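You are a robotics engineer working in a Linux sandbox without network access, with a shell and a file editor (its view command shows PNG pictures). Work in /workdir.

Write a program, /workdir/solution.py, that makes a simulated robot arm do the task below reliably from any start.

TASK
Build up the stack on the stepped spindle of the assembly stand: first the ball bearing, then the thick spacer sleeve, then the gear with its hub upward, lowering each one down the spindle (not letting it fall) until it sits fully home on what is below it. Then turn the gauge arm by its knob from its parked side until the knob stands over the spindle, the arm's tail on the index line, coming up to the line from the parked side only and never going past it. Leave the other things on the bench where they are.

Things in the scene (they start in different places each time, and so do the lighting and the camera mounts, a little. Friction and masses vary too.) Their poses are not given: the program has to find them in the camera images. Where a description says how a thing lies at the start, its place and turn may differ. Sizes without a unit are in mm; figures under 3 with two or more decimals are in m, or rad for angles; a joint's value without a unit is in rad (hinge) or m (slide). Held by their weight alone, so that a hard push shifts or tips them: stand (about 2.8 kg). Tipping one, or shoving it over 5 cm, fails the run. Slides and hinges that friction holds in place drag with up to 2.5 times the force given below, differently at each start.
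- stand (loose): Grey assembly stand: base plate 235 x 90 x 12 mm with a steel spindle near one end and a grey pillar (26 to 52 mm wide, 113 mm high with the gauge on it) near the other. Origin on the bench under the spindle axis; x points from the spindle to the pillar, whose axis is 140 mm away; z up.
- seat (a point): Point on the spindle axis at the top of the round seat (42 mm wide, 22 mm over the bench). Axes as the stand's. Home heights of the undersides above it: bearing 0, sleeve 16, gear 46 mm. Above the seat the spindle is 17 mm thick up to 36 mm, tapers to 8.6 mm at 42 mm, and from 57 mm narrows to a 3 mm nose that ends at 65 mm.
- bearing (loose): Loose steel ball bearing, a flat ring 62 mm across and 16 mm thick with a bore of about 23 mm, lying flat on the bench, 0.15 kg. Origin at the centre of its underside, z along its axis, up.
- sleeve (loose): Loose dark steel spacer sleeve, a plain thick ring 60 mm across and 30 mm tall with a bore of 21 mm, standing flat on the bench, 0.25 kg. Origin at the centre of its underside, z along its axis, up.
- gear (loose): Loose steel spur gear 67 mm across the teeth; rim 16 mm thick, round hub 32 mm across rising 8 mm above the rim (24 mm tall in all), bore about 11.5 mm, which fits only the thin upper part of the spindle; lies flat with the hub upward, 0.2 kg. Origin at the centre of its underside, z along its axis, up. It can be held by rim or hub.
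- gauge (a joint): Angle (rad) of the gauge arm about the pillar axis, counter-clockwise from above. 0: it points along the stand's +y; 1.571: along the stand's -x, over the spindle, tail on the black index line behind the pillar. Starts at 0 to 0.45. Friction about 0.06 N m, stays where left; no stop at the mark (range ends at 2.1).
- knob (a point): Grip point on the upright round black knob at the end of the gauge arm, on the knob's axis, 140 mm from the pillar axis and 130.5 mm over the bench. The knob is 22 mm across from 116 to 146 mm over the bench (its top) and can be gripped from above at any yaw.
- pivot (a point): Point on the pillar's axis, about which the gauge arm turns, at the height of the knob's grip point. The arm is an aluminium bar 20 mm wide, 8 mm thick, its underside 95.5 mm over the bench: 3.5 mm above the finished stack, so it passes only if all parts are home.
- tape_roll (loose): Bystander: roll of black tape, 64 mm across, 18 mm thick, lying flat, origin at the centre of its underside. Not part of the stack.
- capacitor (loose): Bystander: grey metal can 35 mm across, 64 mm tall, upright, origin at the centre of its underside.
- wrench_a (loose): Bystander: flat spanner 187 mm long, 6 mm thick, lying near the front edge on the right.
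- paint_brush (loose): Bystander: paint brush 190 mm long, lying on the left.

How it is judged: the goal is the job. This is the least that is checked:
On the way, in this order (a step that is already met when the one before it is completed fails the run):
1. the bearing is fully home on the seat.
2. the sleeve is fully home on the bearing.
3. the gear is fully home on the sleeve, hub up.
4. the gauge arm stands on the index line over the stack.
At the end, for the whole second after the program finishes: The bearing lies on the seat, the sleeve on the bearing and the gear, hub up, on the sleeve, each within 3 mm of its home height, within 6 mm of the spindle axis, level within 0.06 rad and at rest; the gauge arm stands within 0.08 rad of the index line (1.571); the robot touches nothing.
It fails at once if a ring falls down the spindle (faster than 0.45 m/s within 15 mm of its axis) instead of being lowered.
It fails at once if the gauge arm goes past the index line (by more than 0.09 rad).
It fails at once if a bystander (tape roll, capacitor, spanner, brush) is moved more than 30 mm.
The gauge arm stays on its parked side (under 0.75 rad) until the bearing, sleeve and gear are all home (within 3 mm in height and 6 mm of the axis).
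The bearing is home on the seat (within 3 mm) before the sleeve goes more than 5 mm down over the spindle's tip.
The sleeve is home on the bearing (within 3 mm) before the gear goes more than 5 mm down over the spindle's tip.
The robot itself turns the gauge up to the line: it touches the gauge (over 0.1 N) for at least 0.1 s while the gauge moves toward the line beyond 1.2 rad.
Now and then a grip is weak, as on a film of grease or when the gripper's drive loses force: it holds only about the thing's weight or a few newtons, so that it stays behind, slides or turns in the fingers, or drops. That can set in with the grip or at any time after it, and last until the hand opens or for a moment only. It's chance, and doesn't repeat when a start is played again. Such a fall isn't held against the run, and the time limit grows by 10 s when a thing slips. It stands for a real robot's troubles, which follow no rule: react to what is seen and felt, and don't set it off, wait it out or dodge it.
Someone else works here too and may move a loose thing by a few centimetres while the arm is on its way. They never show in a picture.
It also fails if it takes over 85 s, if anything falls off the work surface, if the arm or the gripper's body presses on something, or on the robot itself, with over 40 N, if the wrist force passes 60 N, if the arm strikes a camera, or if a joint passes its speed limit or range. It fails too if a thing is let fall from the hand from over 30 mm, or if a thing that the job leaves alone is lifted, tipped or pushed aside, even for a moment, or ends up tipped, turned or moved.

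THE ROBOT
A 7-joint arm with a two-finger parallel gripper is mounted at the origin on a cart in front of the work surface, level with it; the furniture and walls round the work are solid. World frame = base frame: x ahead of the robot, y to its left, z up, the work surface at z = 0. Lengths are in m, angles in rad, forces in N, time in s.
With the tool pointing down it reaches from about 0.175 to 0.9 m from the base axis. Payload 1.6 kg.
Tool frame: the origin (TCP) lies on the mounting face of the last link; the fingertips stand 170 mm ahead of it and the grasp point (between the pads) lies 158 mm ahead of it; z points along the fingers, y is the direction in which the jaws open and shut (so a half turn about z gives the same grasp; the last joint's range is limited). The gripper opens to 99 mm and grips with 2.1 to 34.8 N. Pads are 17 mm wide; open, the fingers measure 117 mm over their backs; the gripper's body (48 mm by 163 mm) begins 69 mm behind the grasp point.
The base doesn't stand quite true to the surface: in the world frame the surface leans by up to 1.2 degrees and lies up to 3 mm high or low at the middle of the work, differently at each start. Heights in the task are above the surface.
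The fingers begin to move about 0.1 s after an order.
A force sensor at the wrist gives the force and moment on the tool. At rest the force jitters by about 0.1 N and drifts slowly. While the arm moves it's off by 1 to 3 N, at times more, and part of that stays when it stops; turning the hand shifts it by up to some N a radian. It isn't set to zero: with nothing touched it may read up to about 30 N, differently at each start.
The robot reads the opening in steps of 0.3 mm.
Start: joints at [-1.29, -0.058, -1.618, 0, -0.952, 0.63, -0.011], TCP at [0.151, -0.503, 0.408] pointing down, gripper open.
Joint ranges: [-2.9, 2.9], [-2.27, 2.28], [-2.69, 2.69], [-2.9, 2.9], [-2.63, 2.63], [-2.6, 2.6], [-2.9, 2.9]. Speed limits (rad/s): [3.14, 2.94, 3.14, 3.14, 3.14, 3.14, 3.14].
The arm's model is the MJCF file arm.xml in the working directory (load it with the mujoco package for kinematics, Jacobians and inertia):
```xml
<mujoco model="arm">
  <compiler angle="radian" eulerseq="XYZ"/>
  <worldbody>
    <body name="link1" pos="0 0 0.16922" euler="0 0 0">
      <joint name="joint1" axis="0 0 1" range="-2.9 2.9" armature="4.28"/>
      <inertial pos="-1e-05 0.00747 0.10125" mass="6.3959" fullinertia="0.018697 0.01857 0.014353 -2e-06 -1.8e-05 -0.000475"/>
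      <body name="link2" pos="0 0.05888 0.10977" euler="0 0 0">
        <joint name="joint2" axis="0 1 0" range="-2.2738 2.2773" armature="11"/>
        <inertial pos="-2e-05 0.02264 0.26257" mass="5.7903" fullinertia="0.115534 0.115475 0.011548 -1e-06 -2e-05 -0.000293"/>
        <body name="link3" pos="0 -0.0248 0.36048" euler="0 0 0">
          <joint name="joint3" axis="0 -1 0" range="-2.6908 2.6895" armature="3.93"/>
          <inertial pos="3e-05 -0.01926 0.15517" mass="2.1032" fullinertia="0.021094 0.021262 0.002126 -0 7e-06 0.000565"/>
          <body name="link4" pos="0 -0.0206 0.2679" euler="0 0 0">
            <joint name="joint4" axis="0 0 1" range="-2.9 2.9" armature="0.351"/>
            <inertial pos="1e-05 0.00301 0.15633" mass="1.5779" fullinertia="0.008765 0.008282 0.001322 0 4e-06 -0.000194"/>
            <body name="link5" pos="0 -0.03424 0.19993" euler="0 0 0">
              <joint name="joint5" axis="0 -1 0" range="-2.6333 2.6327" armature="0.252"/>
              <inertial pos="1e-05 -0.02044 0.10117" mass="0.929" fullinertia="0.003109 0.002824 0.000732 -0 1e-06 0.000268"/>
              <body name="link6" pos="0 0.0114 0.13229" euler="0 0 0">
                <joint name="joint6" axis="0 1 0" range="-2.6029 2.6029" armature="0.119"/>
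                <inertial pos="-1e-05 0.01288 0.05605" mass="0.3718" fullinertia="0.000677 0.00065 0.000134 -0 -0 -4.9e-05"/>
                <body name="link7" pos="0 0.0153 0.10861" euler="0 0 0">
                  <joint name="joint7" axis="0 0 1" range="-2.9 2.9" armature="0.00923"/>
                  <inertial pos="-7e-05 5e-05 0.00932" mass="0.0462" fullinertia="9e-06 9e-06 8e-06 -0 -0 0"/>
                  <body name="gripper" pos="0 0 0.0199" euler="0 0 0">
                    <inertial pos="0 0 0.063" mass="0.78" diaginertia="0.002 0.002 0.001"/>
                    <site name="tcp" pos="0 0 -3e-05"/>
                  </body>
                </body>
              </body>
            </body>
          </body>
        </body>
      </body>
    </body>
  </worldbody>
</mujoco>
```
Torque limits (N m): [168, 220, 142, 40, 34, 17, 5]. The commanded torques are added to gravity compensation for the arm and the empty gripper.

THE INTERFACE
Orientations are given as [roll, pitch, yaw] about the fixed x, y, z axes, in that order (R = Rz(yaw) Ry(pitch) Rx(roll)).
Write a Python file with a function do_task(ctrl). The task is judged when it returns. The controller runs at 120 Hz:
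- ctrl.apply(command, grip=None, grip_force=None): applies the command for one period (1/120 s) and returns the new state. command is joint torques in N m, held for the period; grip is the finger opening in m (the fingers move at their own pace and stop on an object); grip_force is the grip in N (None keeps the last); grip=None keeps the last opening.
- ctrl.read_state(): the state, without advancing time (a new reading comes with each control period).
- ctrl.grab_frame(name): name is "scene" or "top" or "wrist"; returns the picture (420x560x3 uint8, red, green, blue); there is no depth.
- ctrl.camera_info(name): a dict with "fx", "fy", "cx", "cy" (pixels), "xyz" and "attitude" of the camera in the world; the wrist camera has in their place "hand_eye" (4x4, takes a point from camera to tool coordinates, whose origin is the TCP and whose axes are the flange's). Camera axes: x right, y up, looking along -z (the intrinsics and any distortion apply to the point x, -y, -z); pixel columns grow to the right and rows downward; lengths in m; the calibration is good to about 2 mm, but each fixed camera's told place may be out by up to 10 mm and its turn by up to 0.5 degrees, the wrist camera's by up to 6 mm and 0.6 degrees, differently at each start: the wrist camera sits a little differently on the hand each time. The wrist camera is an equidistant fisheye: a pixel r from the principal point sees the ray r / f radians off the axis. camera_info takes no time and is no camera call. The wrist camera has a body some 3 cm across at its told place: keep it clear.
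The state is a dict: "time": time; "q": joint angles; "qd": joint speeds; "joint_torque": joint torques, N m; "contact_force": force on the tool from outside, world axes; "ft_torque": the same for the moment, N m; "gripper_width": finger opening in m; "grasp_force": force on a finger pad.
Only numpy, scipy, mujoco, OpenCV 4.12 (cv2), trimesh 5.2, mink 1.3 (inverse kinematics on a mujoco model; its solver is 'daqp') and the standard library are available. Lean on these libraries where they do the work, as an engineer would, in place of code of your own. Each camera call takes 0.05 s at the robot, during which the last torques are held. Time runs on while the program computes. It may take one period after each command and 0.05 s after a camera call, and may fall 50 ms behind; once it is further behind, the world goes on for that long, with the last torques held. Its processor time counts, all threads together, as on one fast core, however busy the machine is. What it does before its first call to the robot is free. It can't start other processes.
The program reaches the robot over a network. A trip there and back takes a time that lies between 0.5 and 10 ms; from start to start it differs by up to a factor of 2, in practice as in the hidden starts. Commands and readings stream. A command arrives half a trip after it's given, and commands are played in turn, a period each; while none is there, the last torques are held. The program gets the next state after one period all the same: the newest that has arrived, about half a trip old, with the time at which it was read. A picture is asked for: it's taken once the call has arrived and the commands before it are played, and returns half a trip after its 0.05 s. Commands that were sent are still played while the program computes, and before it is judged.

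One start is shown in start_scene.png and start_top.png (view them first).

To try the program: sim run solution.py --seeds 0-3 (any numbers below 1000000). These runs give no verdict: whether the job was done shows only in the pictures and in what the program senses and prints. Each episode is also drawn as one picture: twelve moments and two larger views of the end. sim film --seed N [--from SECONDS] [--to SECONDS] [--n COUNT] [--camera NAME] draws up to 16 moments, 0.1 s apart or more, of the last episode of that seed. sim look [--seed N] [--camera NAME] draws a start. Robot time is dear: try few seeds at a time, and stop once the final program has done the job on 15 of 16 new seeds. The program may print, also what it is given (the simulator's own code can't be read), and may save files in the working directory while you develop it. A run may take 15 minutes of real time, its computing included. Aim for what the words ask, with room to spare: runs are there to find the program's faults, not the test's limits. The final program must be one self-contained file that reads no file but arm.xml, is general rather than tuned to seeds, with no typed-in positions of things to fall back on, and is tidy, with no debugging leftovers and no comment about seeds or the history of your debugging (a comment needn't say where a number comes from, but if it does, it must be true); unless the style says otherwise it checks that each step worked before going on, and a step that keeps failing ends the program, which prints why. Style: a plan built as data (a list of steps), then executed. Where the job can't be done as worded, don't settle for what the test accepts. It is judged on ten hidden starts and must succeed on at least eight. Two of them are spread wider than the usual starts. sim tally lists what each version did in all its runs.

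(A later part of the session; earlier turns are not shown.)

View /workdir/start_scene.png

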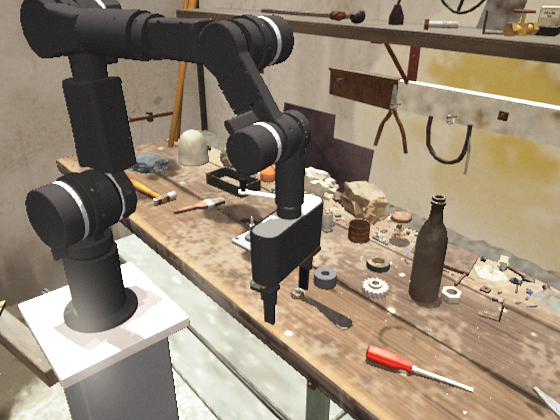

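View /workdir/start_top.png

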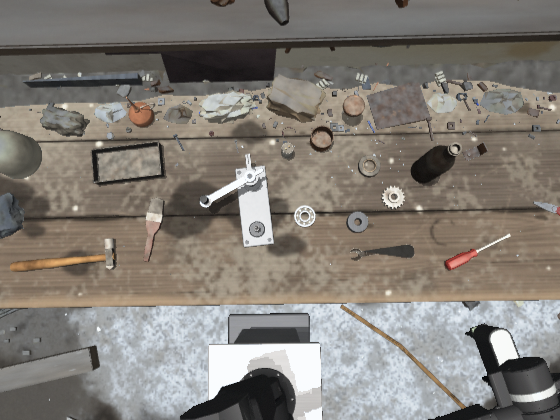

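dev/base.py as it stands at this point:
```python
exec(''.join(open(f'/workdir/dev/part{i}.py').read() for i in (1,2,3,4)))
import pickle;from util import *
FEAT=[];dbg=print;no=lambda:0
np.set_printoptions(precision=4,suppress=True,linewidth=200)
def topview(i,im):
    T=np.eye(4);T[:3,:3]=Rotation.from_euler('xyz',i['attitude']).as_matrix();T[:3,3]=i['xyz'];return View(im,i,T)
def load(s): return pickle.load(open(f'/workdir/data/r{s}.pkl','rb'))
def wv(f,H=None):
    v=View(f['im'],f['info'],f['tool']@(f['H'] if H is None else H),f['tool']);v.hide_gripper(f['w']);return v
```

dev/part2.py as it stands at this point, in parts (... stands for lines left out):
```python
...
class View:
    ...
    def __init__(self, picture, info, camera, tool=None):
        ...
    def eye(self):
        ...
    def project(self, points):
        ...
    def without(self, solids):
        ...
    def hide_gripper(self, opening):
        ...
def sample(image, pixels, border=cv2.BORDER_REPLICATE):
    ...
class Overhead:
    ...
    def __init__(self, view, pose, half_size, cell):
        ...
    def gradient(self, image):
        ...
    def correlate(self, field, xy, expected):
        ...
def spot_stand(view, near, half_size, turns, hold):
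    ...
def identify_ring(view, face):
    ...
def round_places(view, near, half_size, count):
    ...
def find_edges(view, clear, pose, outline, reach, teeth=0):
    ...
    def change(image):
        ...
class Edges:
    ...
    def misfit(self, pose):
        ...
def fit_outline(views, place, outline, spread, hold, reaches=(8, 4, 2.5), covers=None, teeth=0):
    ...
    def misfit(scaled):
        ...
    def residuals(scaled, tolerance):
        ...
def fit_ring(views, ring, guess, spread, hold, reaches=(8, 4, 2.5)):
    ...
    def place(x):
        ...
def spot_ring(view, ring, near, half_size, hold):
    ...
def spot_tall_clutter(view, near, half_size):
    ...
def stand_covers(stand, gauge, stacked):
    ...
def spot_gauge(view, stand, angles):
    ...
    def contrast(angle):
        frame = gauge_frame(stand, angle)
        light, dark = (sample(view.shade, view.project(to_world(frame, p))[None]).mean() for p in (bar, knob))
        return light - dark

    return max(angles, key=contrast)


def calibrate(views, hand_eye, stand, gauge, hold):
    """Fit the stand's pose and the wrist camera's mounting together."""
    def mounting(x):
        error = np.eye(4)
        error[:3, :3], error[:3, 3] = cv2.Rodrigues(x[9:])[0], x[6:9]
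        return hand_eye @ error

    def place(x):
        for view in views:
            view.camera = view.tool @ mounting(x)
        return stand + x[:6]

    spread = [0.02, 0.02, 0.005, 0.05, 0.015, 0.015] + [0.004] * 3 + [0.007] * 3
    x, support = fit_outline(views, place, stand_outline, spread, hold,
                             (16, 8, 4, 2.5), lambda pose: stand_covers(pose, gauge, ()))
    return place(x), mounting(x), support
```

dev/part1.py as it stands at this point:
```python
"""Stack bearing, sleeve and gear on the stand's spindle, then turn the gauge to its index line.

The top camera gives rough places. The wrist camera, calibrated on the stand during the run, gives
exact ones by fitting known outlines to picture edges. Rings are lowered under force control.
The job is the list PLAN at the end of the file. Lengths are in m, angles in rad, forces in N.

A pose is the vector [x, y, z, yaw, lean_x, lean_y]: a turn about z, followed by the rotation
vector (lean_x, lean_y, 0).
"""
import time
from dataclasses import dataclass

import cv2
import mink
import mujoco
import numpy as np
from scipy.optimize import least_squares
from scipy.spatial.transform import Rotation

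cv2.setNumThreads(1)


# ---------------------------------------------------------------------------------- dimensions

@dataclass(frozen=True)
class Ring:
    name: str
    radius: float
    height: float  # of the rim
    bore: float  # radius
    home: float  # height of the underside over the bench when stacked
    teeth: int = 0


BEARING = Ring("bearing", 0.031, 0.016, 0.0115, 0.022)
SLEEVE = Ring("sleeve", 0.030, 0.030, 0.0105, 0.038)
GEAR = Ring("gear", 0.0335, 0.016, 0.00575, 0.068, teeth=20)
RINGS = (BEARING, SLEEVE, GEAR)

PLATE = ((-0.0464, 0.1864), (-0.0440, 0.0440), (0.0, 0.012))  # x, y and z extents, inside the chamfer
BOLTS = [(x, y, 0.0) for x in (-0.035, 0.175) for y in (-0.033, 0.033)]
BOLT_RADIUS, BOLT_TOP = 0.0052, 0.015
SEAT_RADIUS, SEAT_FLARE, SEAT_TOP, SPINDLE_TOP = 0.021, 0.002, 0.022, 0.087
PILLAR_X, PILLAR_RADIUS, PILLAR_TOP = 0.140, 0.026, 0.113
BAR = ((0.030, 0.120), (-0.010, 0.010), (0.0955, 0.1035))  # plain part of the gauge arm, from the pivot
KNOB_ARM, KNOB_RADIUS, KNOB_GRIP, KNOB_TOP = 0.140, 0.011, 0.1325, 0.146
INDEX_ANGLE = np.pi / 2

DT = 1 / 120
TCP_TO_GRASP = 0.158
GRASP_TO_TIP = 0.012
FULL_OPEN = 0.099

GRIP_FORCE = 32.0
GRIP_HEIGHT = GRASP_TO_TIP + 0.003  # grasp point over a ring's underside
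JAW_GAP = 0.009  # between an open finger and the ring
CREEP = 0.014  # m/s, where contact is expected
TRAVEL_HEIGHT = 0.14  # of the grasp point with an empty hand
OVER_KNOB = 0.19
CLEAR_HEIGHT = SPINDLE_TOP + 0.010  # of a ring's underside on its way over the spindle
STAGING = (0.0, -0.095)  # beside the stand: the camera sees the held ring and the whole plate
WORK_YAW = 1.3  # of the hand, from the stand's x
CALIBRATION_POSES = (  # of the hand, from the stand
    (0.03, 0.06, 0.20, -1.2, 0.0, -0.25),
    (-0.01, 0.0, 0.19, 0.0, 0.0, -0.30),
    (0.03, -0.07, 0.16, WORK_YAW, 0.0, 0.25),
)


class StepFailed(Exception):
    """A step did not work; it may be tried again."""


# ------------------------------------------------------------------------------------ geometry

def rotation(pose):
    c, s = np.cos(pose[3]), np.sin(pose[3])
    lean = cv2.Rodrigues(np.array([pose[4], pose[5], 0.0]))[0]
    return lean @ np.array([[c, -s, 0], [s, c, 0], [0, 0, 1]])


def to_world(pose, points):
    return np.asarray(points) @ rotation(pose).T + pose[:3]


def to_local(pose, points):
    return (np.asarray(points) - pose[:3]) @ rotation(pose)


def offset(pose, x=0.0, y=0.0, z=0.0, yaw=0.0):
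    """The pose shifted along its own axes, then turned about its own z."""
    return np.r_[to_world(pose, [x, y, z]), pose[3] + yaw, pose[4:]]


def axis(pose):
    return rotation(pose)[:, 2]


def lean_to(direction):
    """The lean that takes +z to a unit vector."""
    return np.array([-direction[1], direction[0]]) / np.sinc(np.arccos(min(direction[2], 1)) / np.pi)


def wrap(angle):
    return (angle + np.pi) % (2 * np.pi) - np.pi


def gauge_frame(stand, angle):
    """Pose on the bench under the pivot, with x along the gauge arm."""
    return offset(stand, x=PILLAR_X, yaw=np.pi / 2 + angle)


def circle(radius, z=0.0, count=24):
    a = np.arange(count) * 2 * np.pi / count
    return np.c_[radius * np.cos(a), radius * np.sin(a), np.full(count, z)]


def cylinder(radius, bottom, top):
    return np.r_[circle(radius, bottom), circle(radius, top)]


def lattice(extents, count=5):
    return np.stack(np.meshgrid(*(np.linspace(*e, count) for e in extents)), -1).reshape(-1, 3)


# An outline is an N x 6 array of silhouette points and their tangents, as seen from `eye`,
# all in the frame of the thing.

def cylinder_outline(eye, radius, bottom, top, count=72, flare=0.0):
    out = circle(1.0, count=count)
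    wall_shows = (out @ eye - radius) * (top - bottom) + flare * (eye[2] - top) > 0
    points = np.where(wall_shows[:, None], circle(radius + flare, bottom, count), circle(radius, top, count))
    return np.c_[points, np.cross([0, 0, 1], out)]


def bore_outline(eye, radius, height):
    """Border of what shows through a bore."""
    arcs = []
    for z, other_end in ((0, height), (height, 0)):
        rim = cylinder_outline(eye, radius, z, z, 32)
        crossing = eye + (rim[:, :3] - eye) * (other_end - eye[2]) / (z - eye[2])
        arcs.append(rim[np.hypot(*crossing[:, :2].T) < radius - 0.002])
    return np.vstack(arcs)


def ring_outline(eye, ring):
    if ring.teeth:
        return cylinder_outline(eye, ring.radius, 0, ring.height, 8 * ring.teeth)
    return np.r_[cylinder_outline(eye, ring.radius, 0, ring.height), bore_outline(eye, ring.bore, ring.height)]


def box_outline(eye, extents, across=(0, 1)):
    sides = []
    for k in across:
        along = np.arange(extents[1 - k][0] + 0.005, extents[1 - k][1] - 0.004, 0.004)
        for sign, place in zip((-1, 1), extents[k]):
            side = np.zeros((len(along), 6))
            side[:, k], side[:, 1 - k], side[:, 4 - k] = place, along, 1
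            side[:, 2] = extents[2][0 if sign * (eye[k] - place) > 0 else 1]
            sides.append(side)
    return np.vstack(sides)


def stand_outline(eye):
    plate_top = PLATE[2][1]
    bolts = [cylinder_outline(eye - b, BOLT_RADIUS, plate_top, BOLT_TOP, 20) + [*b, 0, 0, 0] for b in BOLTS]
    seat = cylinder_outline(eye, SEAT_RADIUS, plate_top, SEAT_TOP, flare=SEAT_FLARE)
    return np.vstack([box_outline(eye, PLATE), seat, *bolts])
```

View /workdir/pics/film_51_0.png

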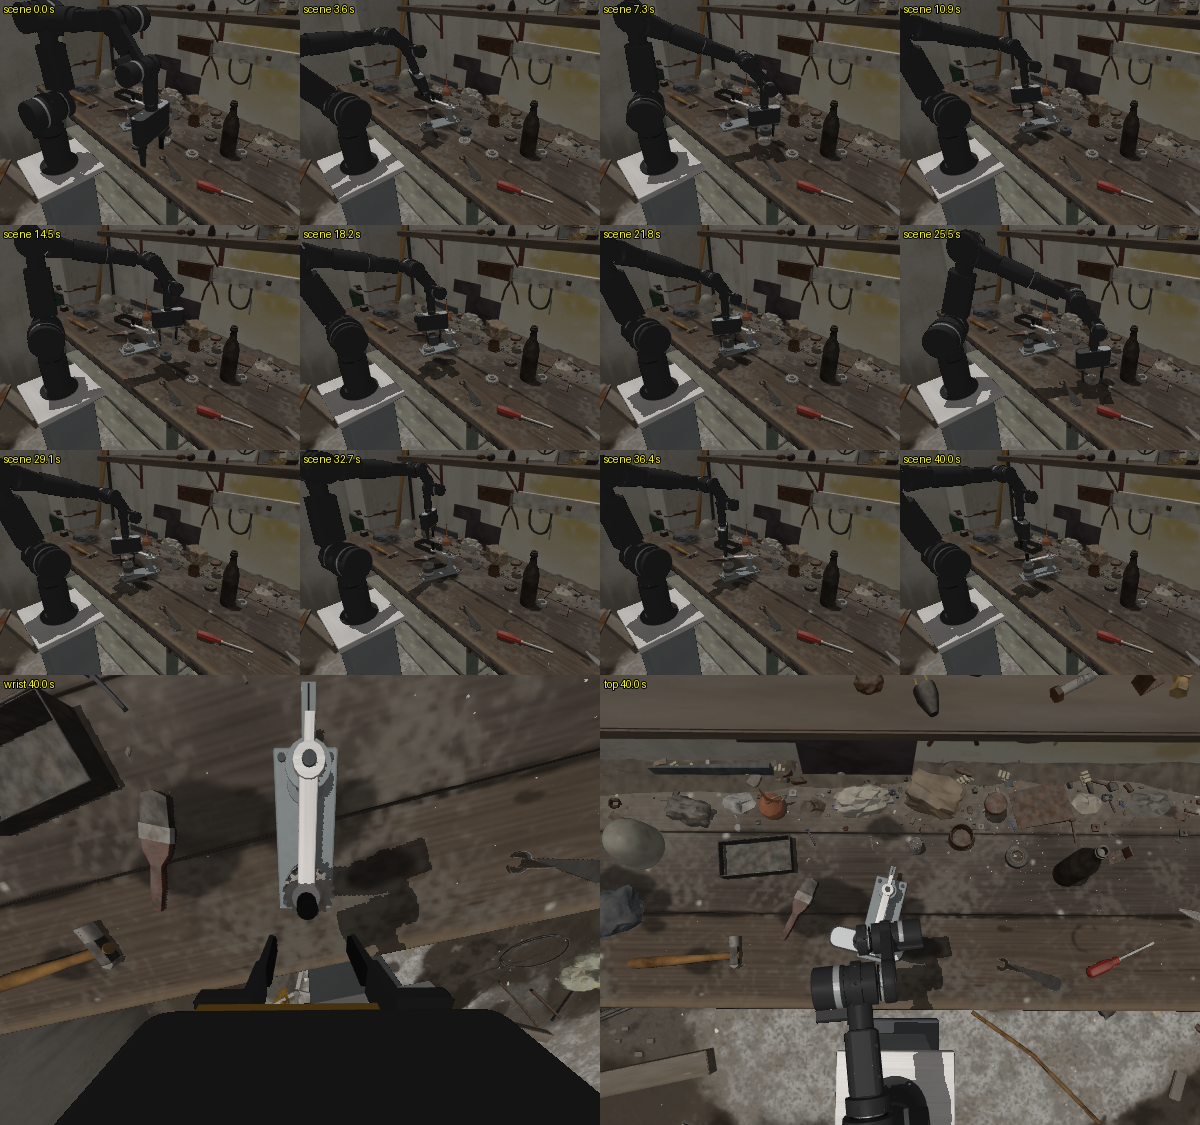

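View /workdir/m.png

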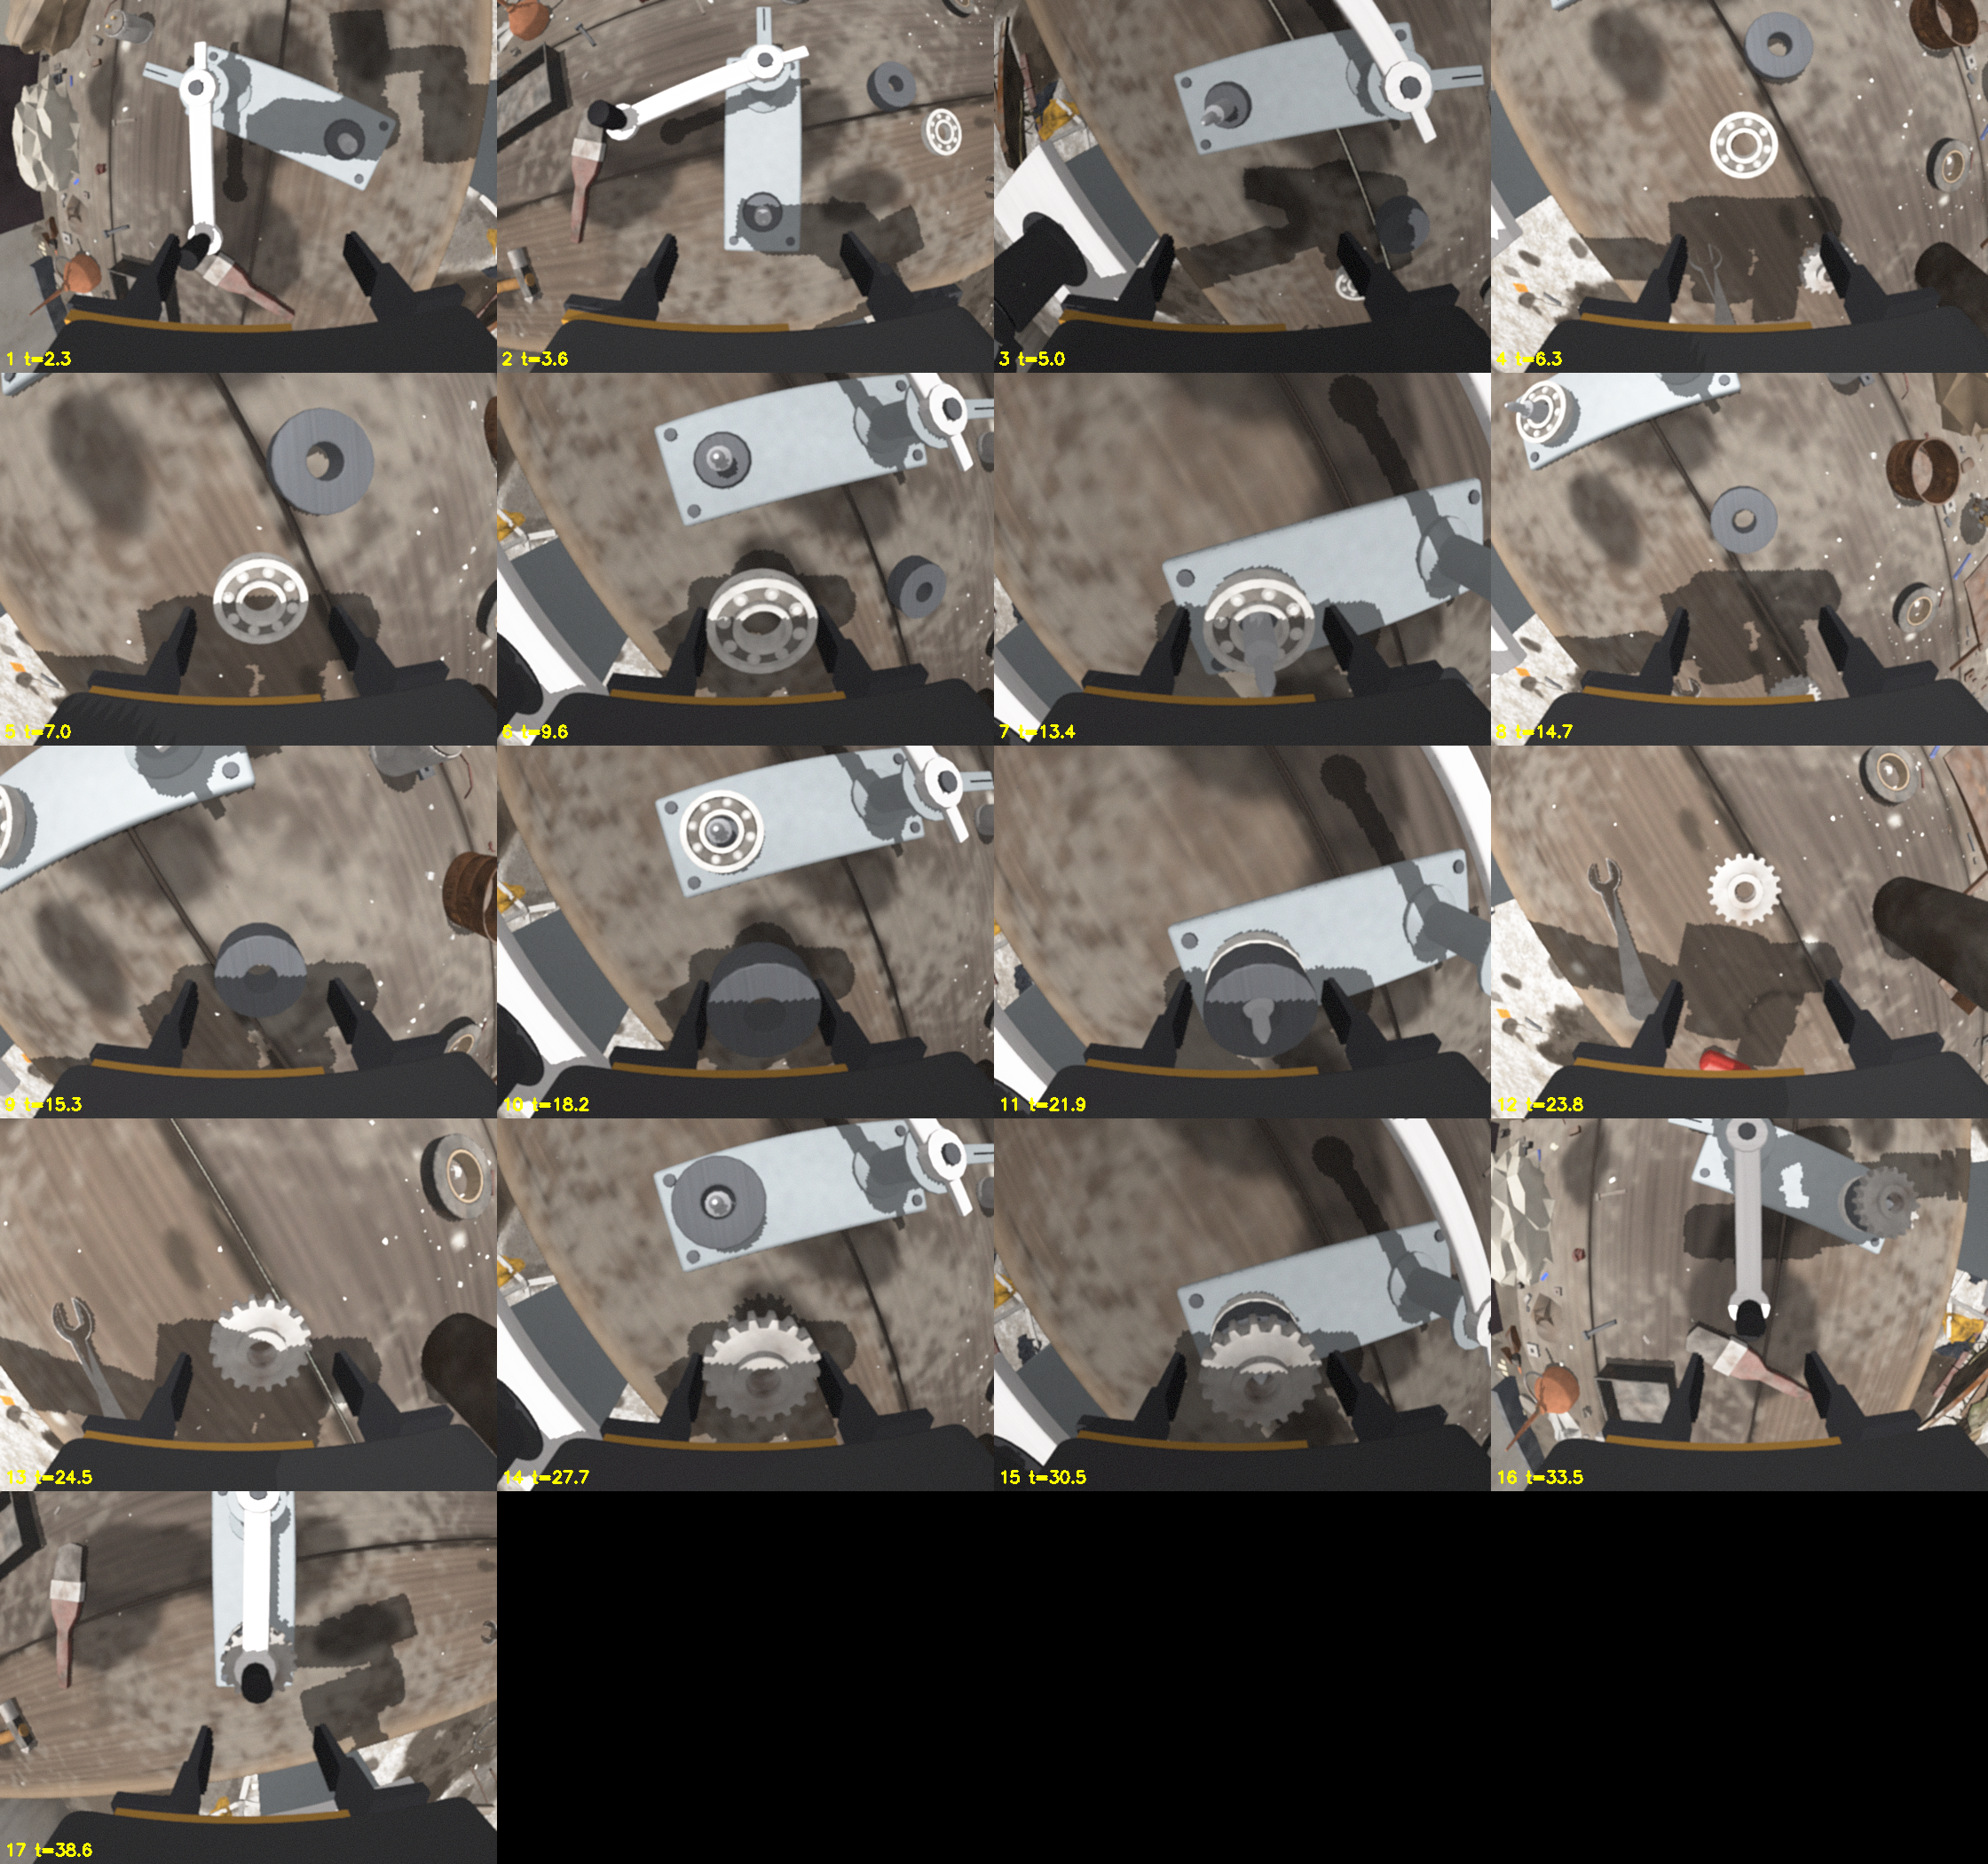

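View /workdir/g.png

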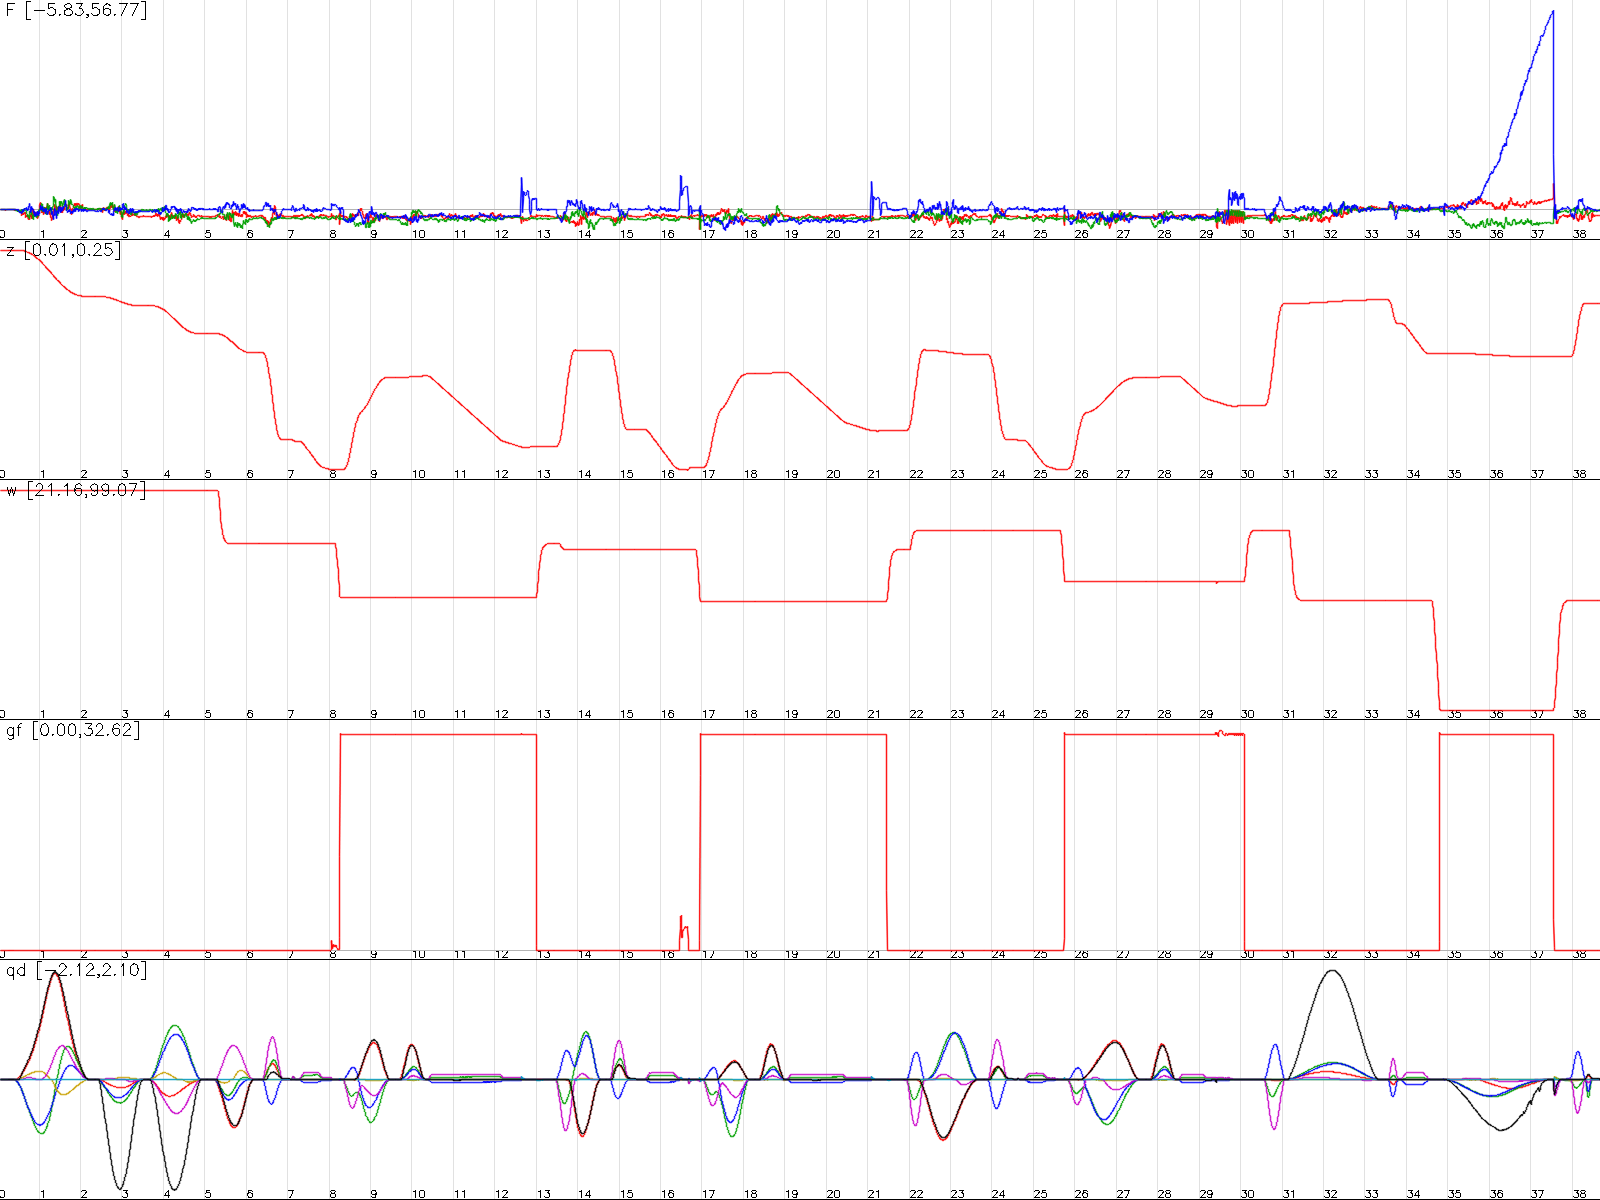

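```bash
cd /workdir/dev; cat > t6.py <<'E'
from base import *
s,i,L=pickle.load(open('/workdir/data/p2.pkl','rb'))
F,_=load(0);H=F[6]['H'];st=F[6]['stand']
def w2(k):
    (p,R),im=s[k];T=np.eye(4);T[:3,:3]=R;T[:3,3]=p;v=View(im,i,T@H,T);v.hide_gripper(.099);return v
vs=[w2(k) for k in range(9)]+[wv(F[k]) for k in (1,2,3,4,5)]
# texture matches on the bench, independent of any object model
M=[];O=[Overhead(v,np.array([.5,-.12,0,0,0,0]),.4,.001) for v in vs]
G=[]
for o in O:
    g=o.shade-cv2.GaussianBlur(o.shade,(0,0),8);G.append(g)
for a in range(len(vs)):
  for b in range(a):
    ok=cv2.erode(np.uint8(O[a].clear&O[b].clear&(O[a].tint<-.09)&(O[b].tint<-.09)&(O[a].shade>4.5)&(O[b].shade>4.5)),np.ones((45,45)))
    for y in range(40,760,25):
      for x in range(210,620,25):
        P=O[a].points[y,x]
        if ok[y,x] and max(np.linalg.norm(P-vs[k].eye)/vs[k].eye[2] for k in (a,b))<1.45:
            r=cv2.matchTemplate(G[b][y-28:y+29,x-28:x+29],G[a][y-18:y+19,x-18:x+19],cv2.TM_CCOEFF_NORMED);_,m,_,(u,w)=cv2.minMaxLoc(r)
            if m>.85 and 0<u<20 and 0<w<20:
                cx=r[w,u-1]+r[w,u+1]-2*m;cy=r[w-1,u]+r[w+1,u]-2*m
                if max(cx,cy)<-.02:
                    d=np.array([u-10+(r[w,u-1]-r[w,u+1])/2/cx,w-10+(r[w-1,u]-r[w+1,u])/2/cy,0])*1e-3
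                    M.append([a,b,*vs[a].project(P),*vs[b].project(P+d)])
M=np.array(M);print(len(M));T=np.array([v.tool for v in vs])
def f(x,intr):
    E=np.eye(4);E[:3,:3]=cv2.Rodrigues(x[3:6])[0];E[:3,3]=x[:3];C=T@i['hand_eye']@E;n=axis(np.r_[0,0,0,0,x[7:9]]);out=[]
    for k in (0,1):
        c=C[M[:,k].astype(int)];u=(M[:,2+2*k:4+2*k]-[i['cx'],i['cy']]-intr*x[10:12]*300)/i['fx']/(1+intr*x[9]);r=np.hypot(*u.T);th=r*(1+(intr>1)*x[12]*r*r)
        d=np.einsum('nij,nj->ni',c[:,:3,:3],np.c_[u*(np.sin(th)/r)[:,None],np.cos(th)]*[1,-1,-1]);e=c[:,:3,3]
        out.append(e+d*((([.44,.055,x[6]]-e)@n)/(d@n))[:,None])
    return np.r_[(out[0]-out[1])[:,:2].ravel()*1e3,x*3]
for intr in (0,1,1.0001):
    o=least_squares(f,np.zeros(13),args=(intr,),loss='cauchy',f_scale=.3,x_scale=.001);print('tex he',o.x[:6],'z,lean',o.x[6:9],'intr',o.x[9:],np.median(abs(o.fun)))
vs=vs[:5]+vs[9:12]+[wv(F[6])]
es=[find_edges(v,v.without(stand_covers(st,.34,())),st,stand_outline(to_local(st,v.eye)),4) for v in vs]
def f(x,intr):
    E=np.eye(4);E[:3,:3]=cv2.Rodrigues(x[9:12])[0];E[:3,3]=x[6:9];r=[]
    for e in es:
        v=e.view;v.camera=v.tool@i['hand_eye']@E;P=e.points.copy();Q=e.points
        v.focal=np.array([i['fx']]*2)*(1+intr*x[18]);v.centre=np.array([i['cx'],i['cy']])+intr*x[19:21]*300
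        low=Q[:,2]==0
        P[Q[:,0]==PLATE[0][0],0]+=x[12];P[Q[:,0]==PLATE[0][1],0]+=x[13];q=abs(Q[:,1])==PLATE[1][1];P[q,1]+=np.sign(P[q,1])*x[14]
        P[low,2]+=x[17]
        q=np.hypot(Q[:,0],Q[:,1])<.03;P[q&(Q[:,2]<.02),:2]*=1+x[15]/.022;P[q&(Q[:,2]>.02),:2]*=1+x[16]/.022
        for b in BOLTS:
            q=np.hypot(*(Q-b)[:,:2].T)<.006;P[q,:2]+=(Q-b)[q,:2]/BOLT_RADIUS*x[21]+[x[22+(b[0]>0)],np.sign(b[1])*x[24]];P[q&(Q[:,2]>.0125),2]+=x[25]
        r.append(((v.project(to_world(st+x[:6],P))-e.pixels)*e.normals).sum(1))
    return np.r_[np.concatenate(r),x*3]
for intr in (0,1):
  for it in range(2):
    o=least_squares(f,np.zeros(26),args=(intr,),loss='cauchy',f_scale=.3,x_scale=.001);f(o.x,intr);s2=st+o.x[:6]
    Q=np.vstack([e.points for e in es]);low=o.fun[:-26][Q[:,2]==0]
    es=[find_edges(v,v.without(stand_covers(s2,.34,())),s2,stand_outline(to_local(s2,v.eye)),2.5) for v in vs]
  print(s2,'he',o.x[6:12],'\n dims',o.x[12:18],'intr',o.x[18:21],'bolt',o.x[21:],np.median(abs(o.fun)),np.median(abs(low)))
E
python t6.py
```

```text
553
tex he [-0.0035  0.0026 -0.0007  0.0015 -0.0076 -0.0055] z,lean [0.0036 0.0109 0.0008] intr [0. 0. 0. 0.] 0.060652883744266584
tex he [-0.0035  0.0025 -0.0007  0.0014 -0.0076 -0.0055] z,lean [0.0036 0.0109 0.0008] intr [ 0.0001 -0.      0.0001  0.    ] 0.06048527992291719
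tex he [-0.0035  0.0025 -0.0007  0.0014 -0.0076 -0.0055] z,lean [0.0036 0.0108 0.0007] intr [ 0.0003 -0.      0.0001  0.0002] 0.061606341115162666
[ 0.439   0.0555  0.0024 -0.2399  0.0012  0.0035] he [-0.0035  0.0031 -0.0012 -0.0002 -0.0079 -0.0055] 
 dims [ 0.0003  0.0001  0.0003  0.0003 -0.0001  0.0021] intr [ 0. -0.  0.] bolt [-0.0001  0.0011 -0.0009  0.0001  0.0004] 0.18518412430384398 0.21619030743676104
[ 0.439   0.0555  0.0025 -0.2397  0.0014  0.0035] he [-0.0034  0.003  -0.0007 -0.0009 -0.0109 -0.0054] 
 dims [ 0.0004  0.0001  0.0003  0.0003 -0.      0.002 ] intr [0.0011 0.0038 0.0008] bolt [-0.0001  0.0011 -0.0009  0.0001  0.0005] 0.1847390925505772 0.2222852188956852
```

```bash
cd /workdir/dev; python - <<'E'
b=open('part2.py').read()
b=b[:b.index('def calibrate')]+'''def match_texture(views, near, hold):
    """Patches of the bench that two views share, as rows (view, other view) and (ray, other ray)."""
    plans, grains = [], []
    for view in views:
        hold()
        plans.append(Overhead(view, near, 0.33, 0.0015))
        grains.append(plans[-1].shade - cv2.GaussianBlur(plans[-1].shade, (0, 0), 5))
    patch, reach = 12, 16
    usable = [cv2.erode(np.uint8(p.clear), np.ones((2 * patch + 5,) * 2)) for p in plans]
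    centres = range(patch + reach, len(grains[0]) - patch - reach, 14)

    def around(image, row, column, half):
        return image[row - half:row + half + 1, column - half:column + half + 1]

    pairs, rays = [], []
    for (a, b), row, column in product(combinations(range(len(views)), 2), centres, centres):
        if not (usable[a][row, column] and usable[b][row, column]):
            continue
        hold()
        score = cv2.matchTemplate(around(grains[b], row, column, patch + reach),
                                  around(grains[a], row, column, patch), cv2.TM_CCOEFF_NORMED)
        _, best, _, (u, v) = cv2.minMaxLoc(score)
        if best < 0.85 or not (0 < u < 2 * reach and 0 < v < 2 * reach):
            continue
        before, after = score[[v, v - 1], [u - 1, u]], score[[v, v + 1], [u + 1, u]]
        sharpness = 2 * best - before - after
        if sharpness.min() > 0.04:
            shift = (np.array([u, v]) - reach + (after - before) / (2 * sharpness)) * plans[a].cell
            point = plans[a].points[row, column]
            pairs.append((a, b))
            rays.append([(p - views[k].eye) @ views[k].camera[:3, :3]
                         for k, p in ((a, point), (b, point + rotation(near)[:, :2] @ shift))])
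    return np.array(pairs), np.array(rays)


def calibrate(views, hand_eye, near, hold):
    """The wrist camera's mounting and the bench's plane that make the wood grain agree between views.

    Returns the mounting, `near` moved into that plane and the number of patches that agree.
    """
    pairs, rays = match_texture(views, near, hold)
    if len(pairs) < 10:
        return hand_eye, near, 0
    tools = np.array([view.tool for view in views])

    def unpack(x):
        error = np.eye(4)
        error[:3, 3], error[:3, :3] = x[:3], cv2.Rodrigues(x[3:6])[0]
        return hand_eye @ error, near + [0, 0, x[6], 0, x[7], x[8]]

    def residuals(x):
        hold()
        mounting, bench = unpack(x)
        cameras, normal = (tools @ mounting)[pairs], axis(bench)
        eyes, sight = cameras[..., :3, 3], np.einsum("...ij,...j", cameras[..., :3, :3], rays)
        hits = eyes + sight * ((bench[:3] - eyes) @ normal / (sight @ normal))[..., None]
        return 1e3 * np.r_[(hits[:, 0, :2] - hits[:, 1, :2]).ravel(), 0.01 * x]  # mm

    x = np.zeros(9)
    for tolerance in (4, 1, 0.4, 0.15):
        x = least_squares(residuals, x, loss="cauchy", f_scale=tolerance, x_scale=0.005, ftol=1e-5).x
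    return *unpack(x), np.sum(np.linalg.norm(residuals(x)[:-9].reshape(-1, 2), axis=1) < 0.4)


'''
open('part2.py','w').write(b)
a=open('part1.py').read().replace("import dataclass\n","import dataclass\nfrom itertools import combinations, product\n");open('part1.py','w').write(a)
E
cat > t7.py <<'E'
from base import *
F,_=load(0);H0=F[1]['H']
for ks in [(1,2,3),(1,2,3,4),(1,2,3,4,5,8,9,12,13,16,17)]:
    t=time.time();vs=[wv(F[k],H0) for k in ks];H,b,n=calibrate(vs,H0,np.array([.44,.055,0,0,0,0]),no);E=np.linalg.inv(H0)@H
    print(E[:3,3],cv2.Rodrigues(E[:3,:3])[0].T,b,n,round(time.time()-t,2),len(match_texture(vs,b,no)[0]))
s,i,L=pickle.load(open('/workdir/data/p2.pkl','rb'))
def w2(k):
    (p,R),im=s[k];T=np.eye(4);T[:3,:3]=R;T[:3,3]=p;v=View(im,i,T@H,T);v.hide_gripper(.099);return v
st=b+[-.001,.0005,0,-.24,0,0]
vs=[w2(k) for k in range(5)]+[wv(F[k],H) for k in (1,2,3,6)]
es=[find_edges(v,v.without(stand_covers(st,.34,())),st,stand_outline(to_local(st,v.eye)),3) for v in vs]
def f(x):
    r=[]
    for e in es:
        P=e.points.copy();Q=e.points
        P[Q[:,0]==PLATE[0][0],0]+=x[3];P[Q[:,0]==PLATE[0][1],0]+=x[4];q=abs(Q[:,1])==PLATE[1][1];P[q,1]+=np.sign(P[q,1])*x[5]
        P[Q[:,2]==PLATE[2][0],2]+=x[6]
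        q=np.hypot(Q[:,0],Q[:,1])<.03;P[q&(Q[:,2]<.02),:2]*=1+x[7]/.022;P[q&(Q[:,2]>.02),:2]*=1+x[8]/.022
        for b in BOLTS:
            q=np.hypot(*(Q-b)[:,:2].T)<.006;P[q,:2]+=(Q-b)[q,:2]/BOLT_RADIUS*x[9]+[x[10+(b[0]>0)],np.sign(b[1])*x[12]];P[q&(Q[:,2]>.0125),2]+=x[13]
        r.append(((e.view.project(to_world(offset(st,x[0],x[1],0,x[2]),P))-e.pixels)*e.normals).sum(1))
    return np.concatenate(r)
o=least_squares(f,np.zeros(14),loss='cauchy',f_scale=.3,x_scale=.001);print(o.x*1e3,np.median(abs(o.fun)))
out=[]
def draw(v,r,p):
    e=find_edges(v,v.clear,p,ring_outline(to_local(p,v.eye),r),4,r.teeth);c=v.project(to_world(p,[0,0,r.height/2]));k=2.6
    o=cv2.warpAffine((v.rgb[...,::-1]*1.5+[0,0,40]*(1-v.clear[...,None])).clip(0,255).astype('u1'),np.array([[k,0,200-k*c[0]],[0,k,200-k*c[1]]]),(400,400))
    for q in v.project(to_world(p,ring_outline(to_local(p,v.eye),r)[:,:3])): cv2.circle(o,tuple(((q-c)*k+200.5).astype(int)),1,(255,0,0),-1)
    for q,m in zip(e.pixels,e.misfit(p)): cv2.circle(o,tuple(((q-c)*k+200.5).astype(int)),2,(0,255,0) if abs(m)<1 else (0,0,255),-1)
    out.append(o)
for r,k in zip(RINGS,(4,8,12)):
    l=to_local(st,F[k+2]['places'][r.name][:3]);p=offset(st,l[0],l[1])
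    vs=[wv(F[k],H),wv(F[k+1],H)]+[w2(j) for j in {4:(0,7,8),8:(0,4,7,8),12:(0,5,6)}[k]]
    p,su=fit_ring(vs,r,p,(.01,1e-5,1e-5),no);print(r.name,p,su,[((fit_ring([v],r,p,(.01,.01,1e-5),no)[0]-p)[:3]*1e3).round(1) for v in vs])
    es=[find_edges(v,v.clear,p,ring_outline(to_local(p,v.eye),r),3,r.teeth) for v in vs]
    def f(x):
        o=[]
        for e in es:
            P=e.points.copy();q=np.hypot(*P[:,:2].T)>.02;lo=P[:,2]<.005;P[q,:2]*=1+x[2]/r.radius;P[~q,:2]*=1+x[3]/r.bore;P[lo&q,2]+=x[4];P[~lo&q,2]+=x[5]
            o.append(((e.view.project(to_world(offset(p,x[0],x[1]),P))-e.pixels)*e.normals).sum(1))
        return np.concatenate(o)
    o=least_squares(f,np.zeros(6),loss='cauchy',f_scale=.3,x_scale=.001);print('  r,bore,zlo,zhi',o.x*1e3,np.median(abs(o.fun)))
    draw(vs[0],r,p);draw(vs[1],r,p)
    for j in (2,3):
        v=wv(F[k+j],H);g=offset(F[k+2]['hand'],0,0,-.014) if j==2 else offset(st,z=r.home);q,su=fit_ring([v],r,g,(.005,.005,.1),no);print('  hold' if j==2 else '  home',to_local(g,q[:3])*1e3,axis(q)@rotation(g),su);draw(v,r,q if j==2 else g)
mont(out,4)
E
python t7.py
```

View /workdir/m.png

```text
[-0.0028  0.0032 -0.0009] [[ 0.0006 -0.0044 -0.0099]] [ 0.44    0.055   0.0041  0.     -0.0017  0.0011] 60 0.14 124
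[-0.0037  0.0025 -0.0005] [[ 0.0017 -0.0078 -0.006 ]] [0.44   0.055  0.004  0.     0.0108 0.0003] 104 0.17 199
[-0.0035  0.0025 -0.0007] [[ 0.0016 -0.0076 -0.0056]] [0.44   0.055  0.0037 0.     0.011  0.0002] 690 0.48 1025
[ 0.1553  0.1195 -1.1056  0.5205  0.218   0.1814  1.5258  0.315  -0.3335 -0.029   1.1464 -0.902  -0.0126 -0.474 ] 0.19682231327886676
bearing [ 0.4818 -0.2052  0.0008 -0.24    0.011   0.0002] 0.8298850574712644 [array([-0. , -0. ,  0.7]), array([-0.3, -0.5, -1.1]), array([ 0.4, -0.2,  3.7]), array([-0. ,  0.1, -0.1]), array([-0.3,  0. , -0.7])]
  r,bore,zlo,zhi [-0.0121 -0.0303  0.1664  0.9319  1.1681 -0.6611] 0.15863281861931713
  hold [-0.758   0.0566 -0.9398] [ 0.0717 -0.014   0.9973] 0.8666666666666667
  home [ 1.1041 -0.299  -1.2981] [0.0051 0.0477 0.9989] 0.8181818181818182
sleeve [ 0.5519 -0.1402  0.0015 -0.24    0.011   0.0002] 0.6045197740112994 [array([-0.1, -0.6, -5.7]), array([-0.8, -1.4, -4.4]), array([ 0.8,  2.3, -6.6]), array([-1.7,  0.7, -4.8]), array([-0.2,  2. , -4.8]), array([-0.4,  1.9, -3.7])]
  r,bore,zlo,zhi [-0.0565  0.4667 -0.4126  0.4953  1.6404 -1.0028] 0.18589754255995167
  hold [ 0.1033 -0.1659 -3.7211] [-0.071   0.0049  0.9975] 1.0
  home [ 1.0364 -1.752  -4.0115] [-0.017  -0.0223  0.9996] 0.9782608695652174
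gear [ 0.4987 -0.3768 -0.0011 -0.24    0.011   0.0002] 0.85 [array([0.1, 0.6, 4. ]), array([0.4, 1.1, 2. ]), array([ 0. , -0.9, -1.1]), array([1.7, 0.1, 3.7]), array([1.5, 0.1, 2.5])]
  r,bore,zlo,zhi [-0.0256  0.179   0.4878  1.3231  0.7168 -0.1717] 0.1342050883489196
  hold [4.1061 2.2673 5.4723] [0.035  0.1075 0.9936] 0.75
  home [0.428  6.208  6.3703] [0.2107 0.1247 0.9696] 0.7692307692307693
```

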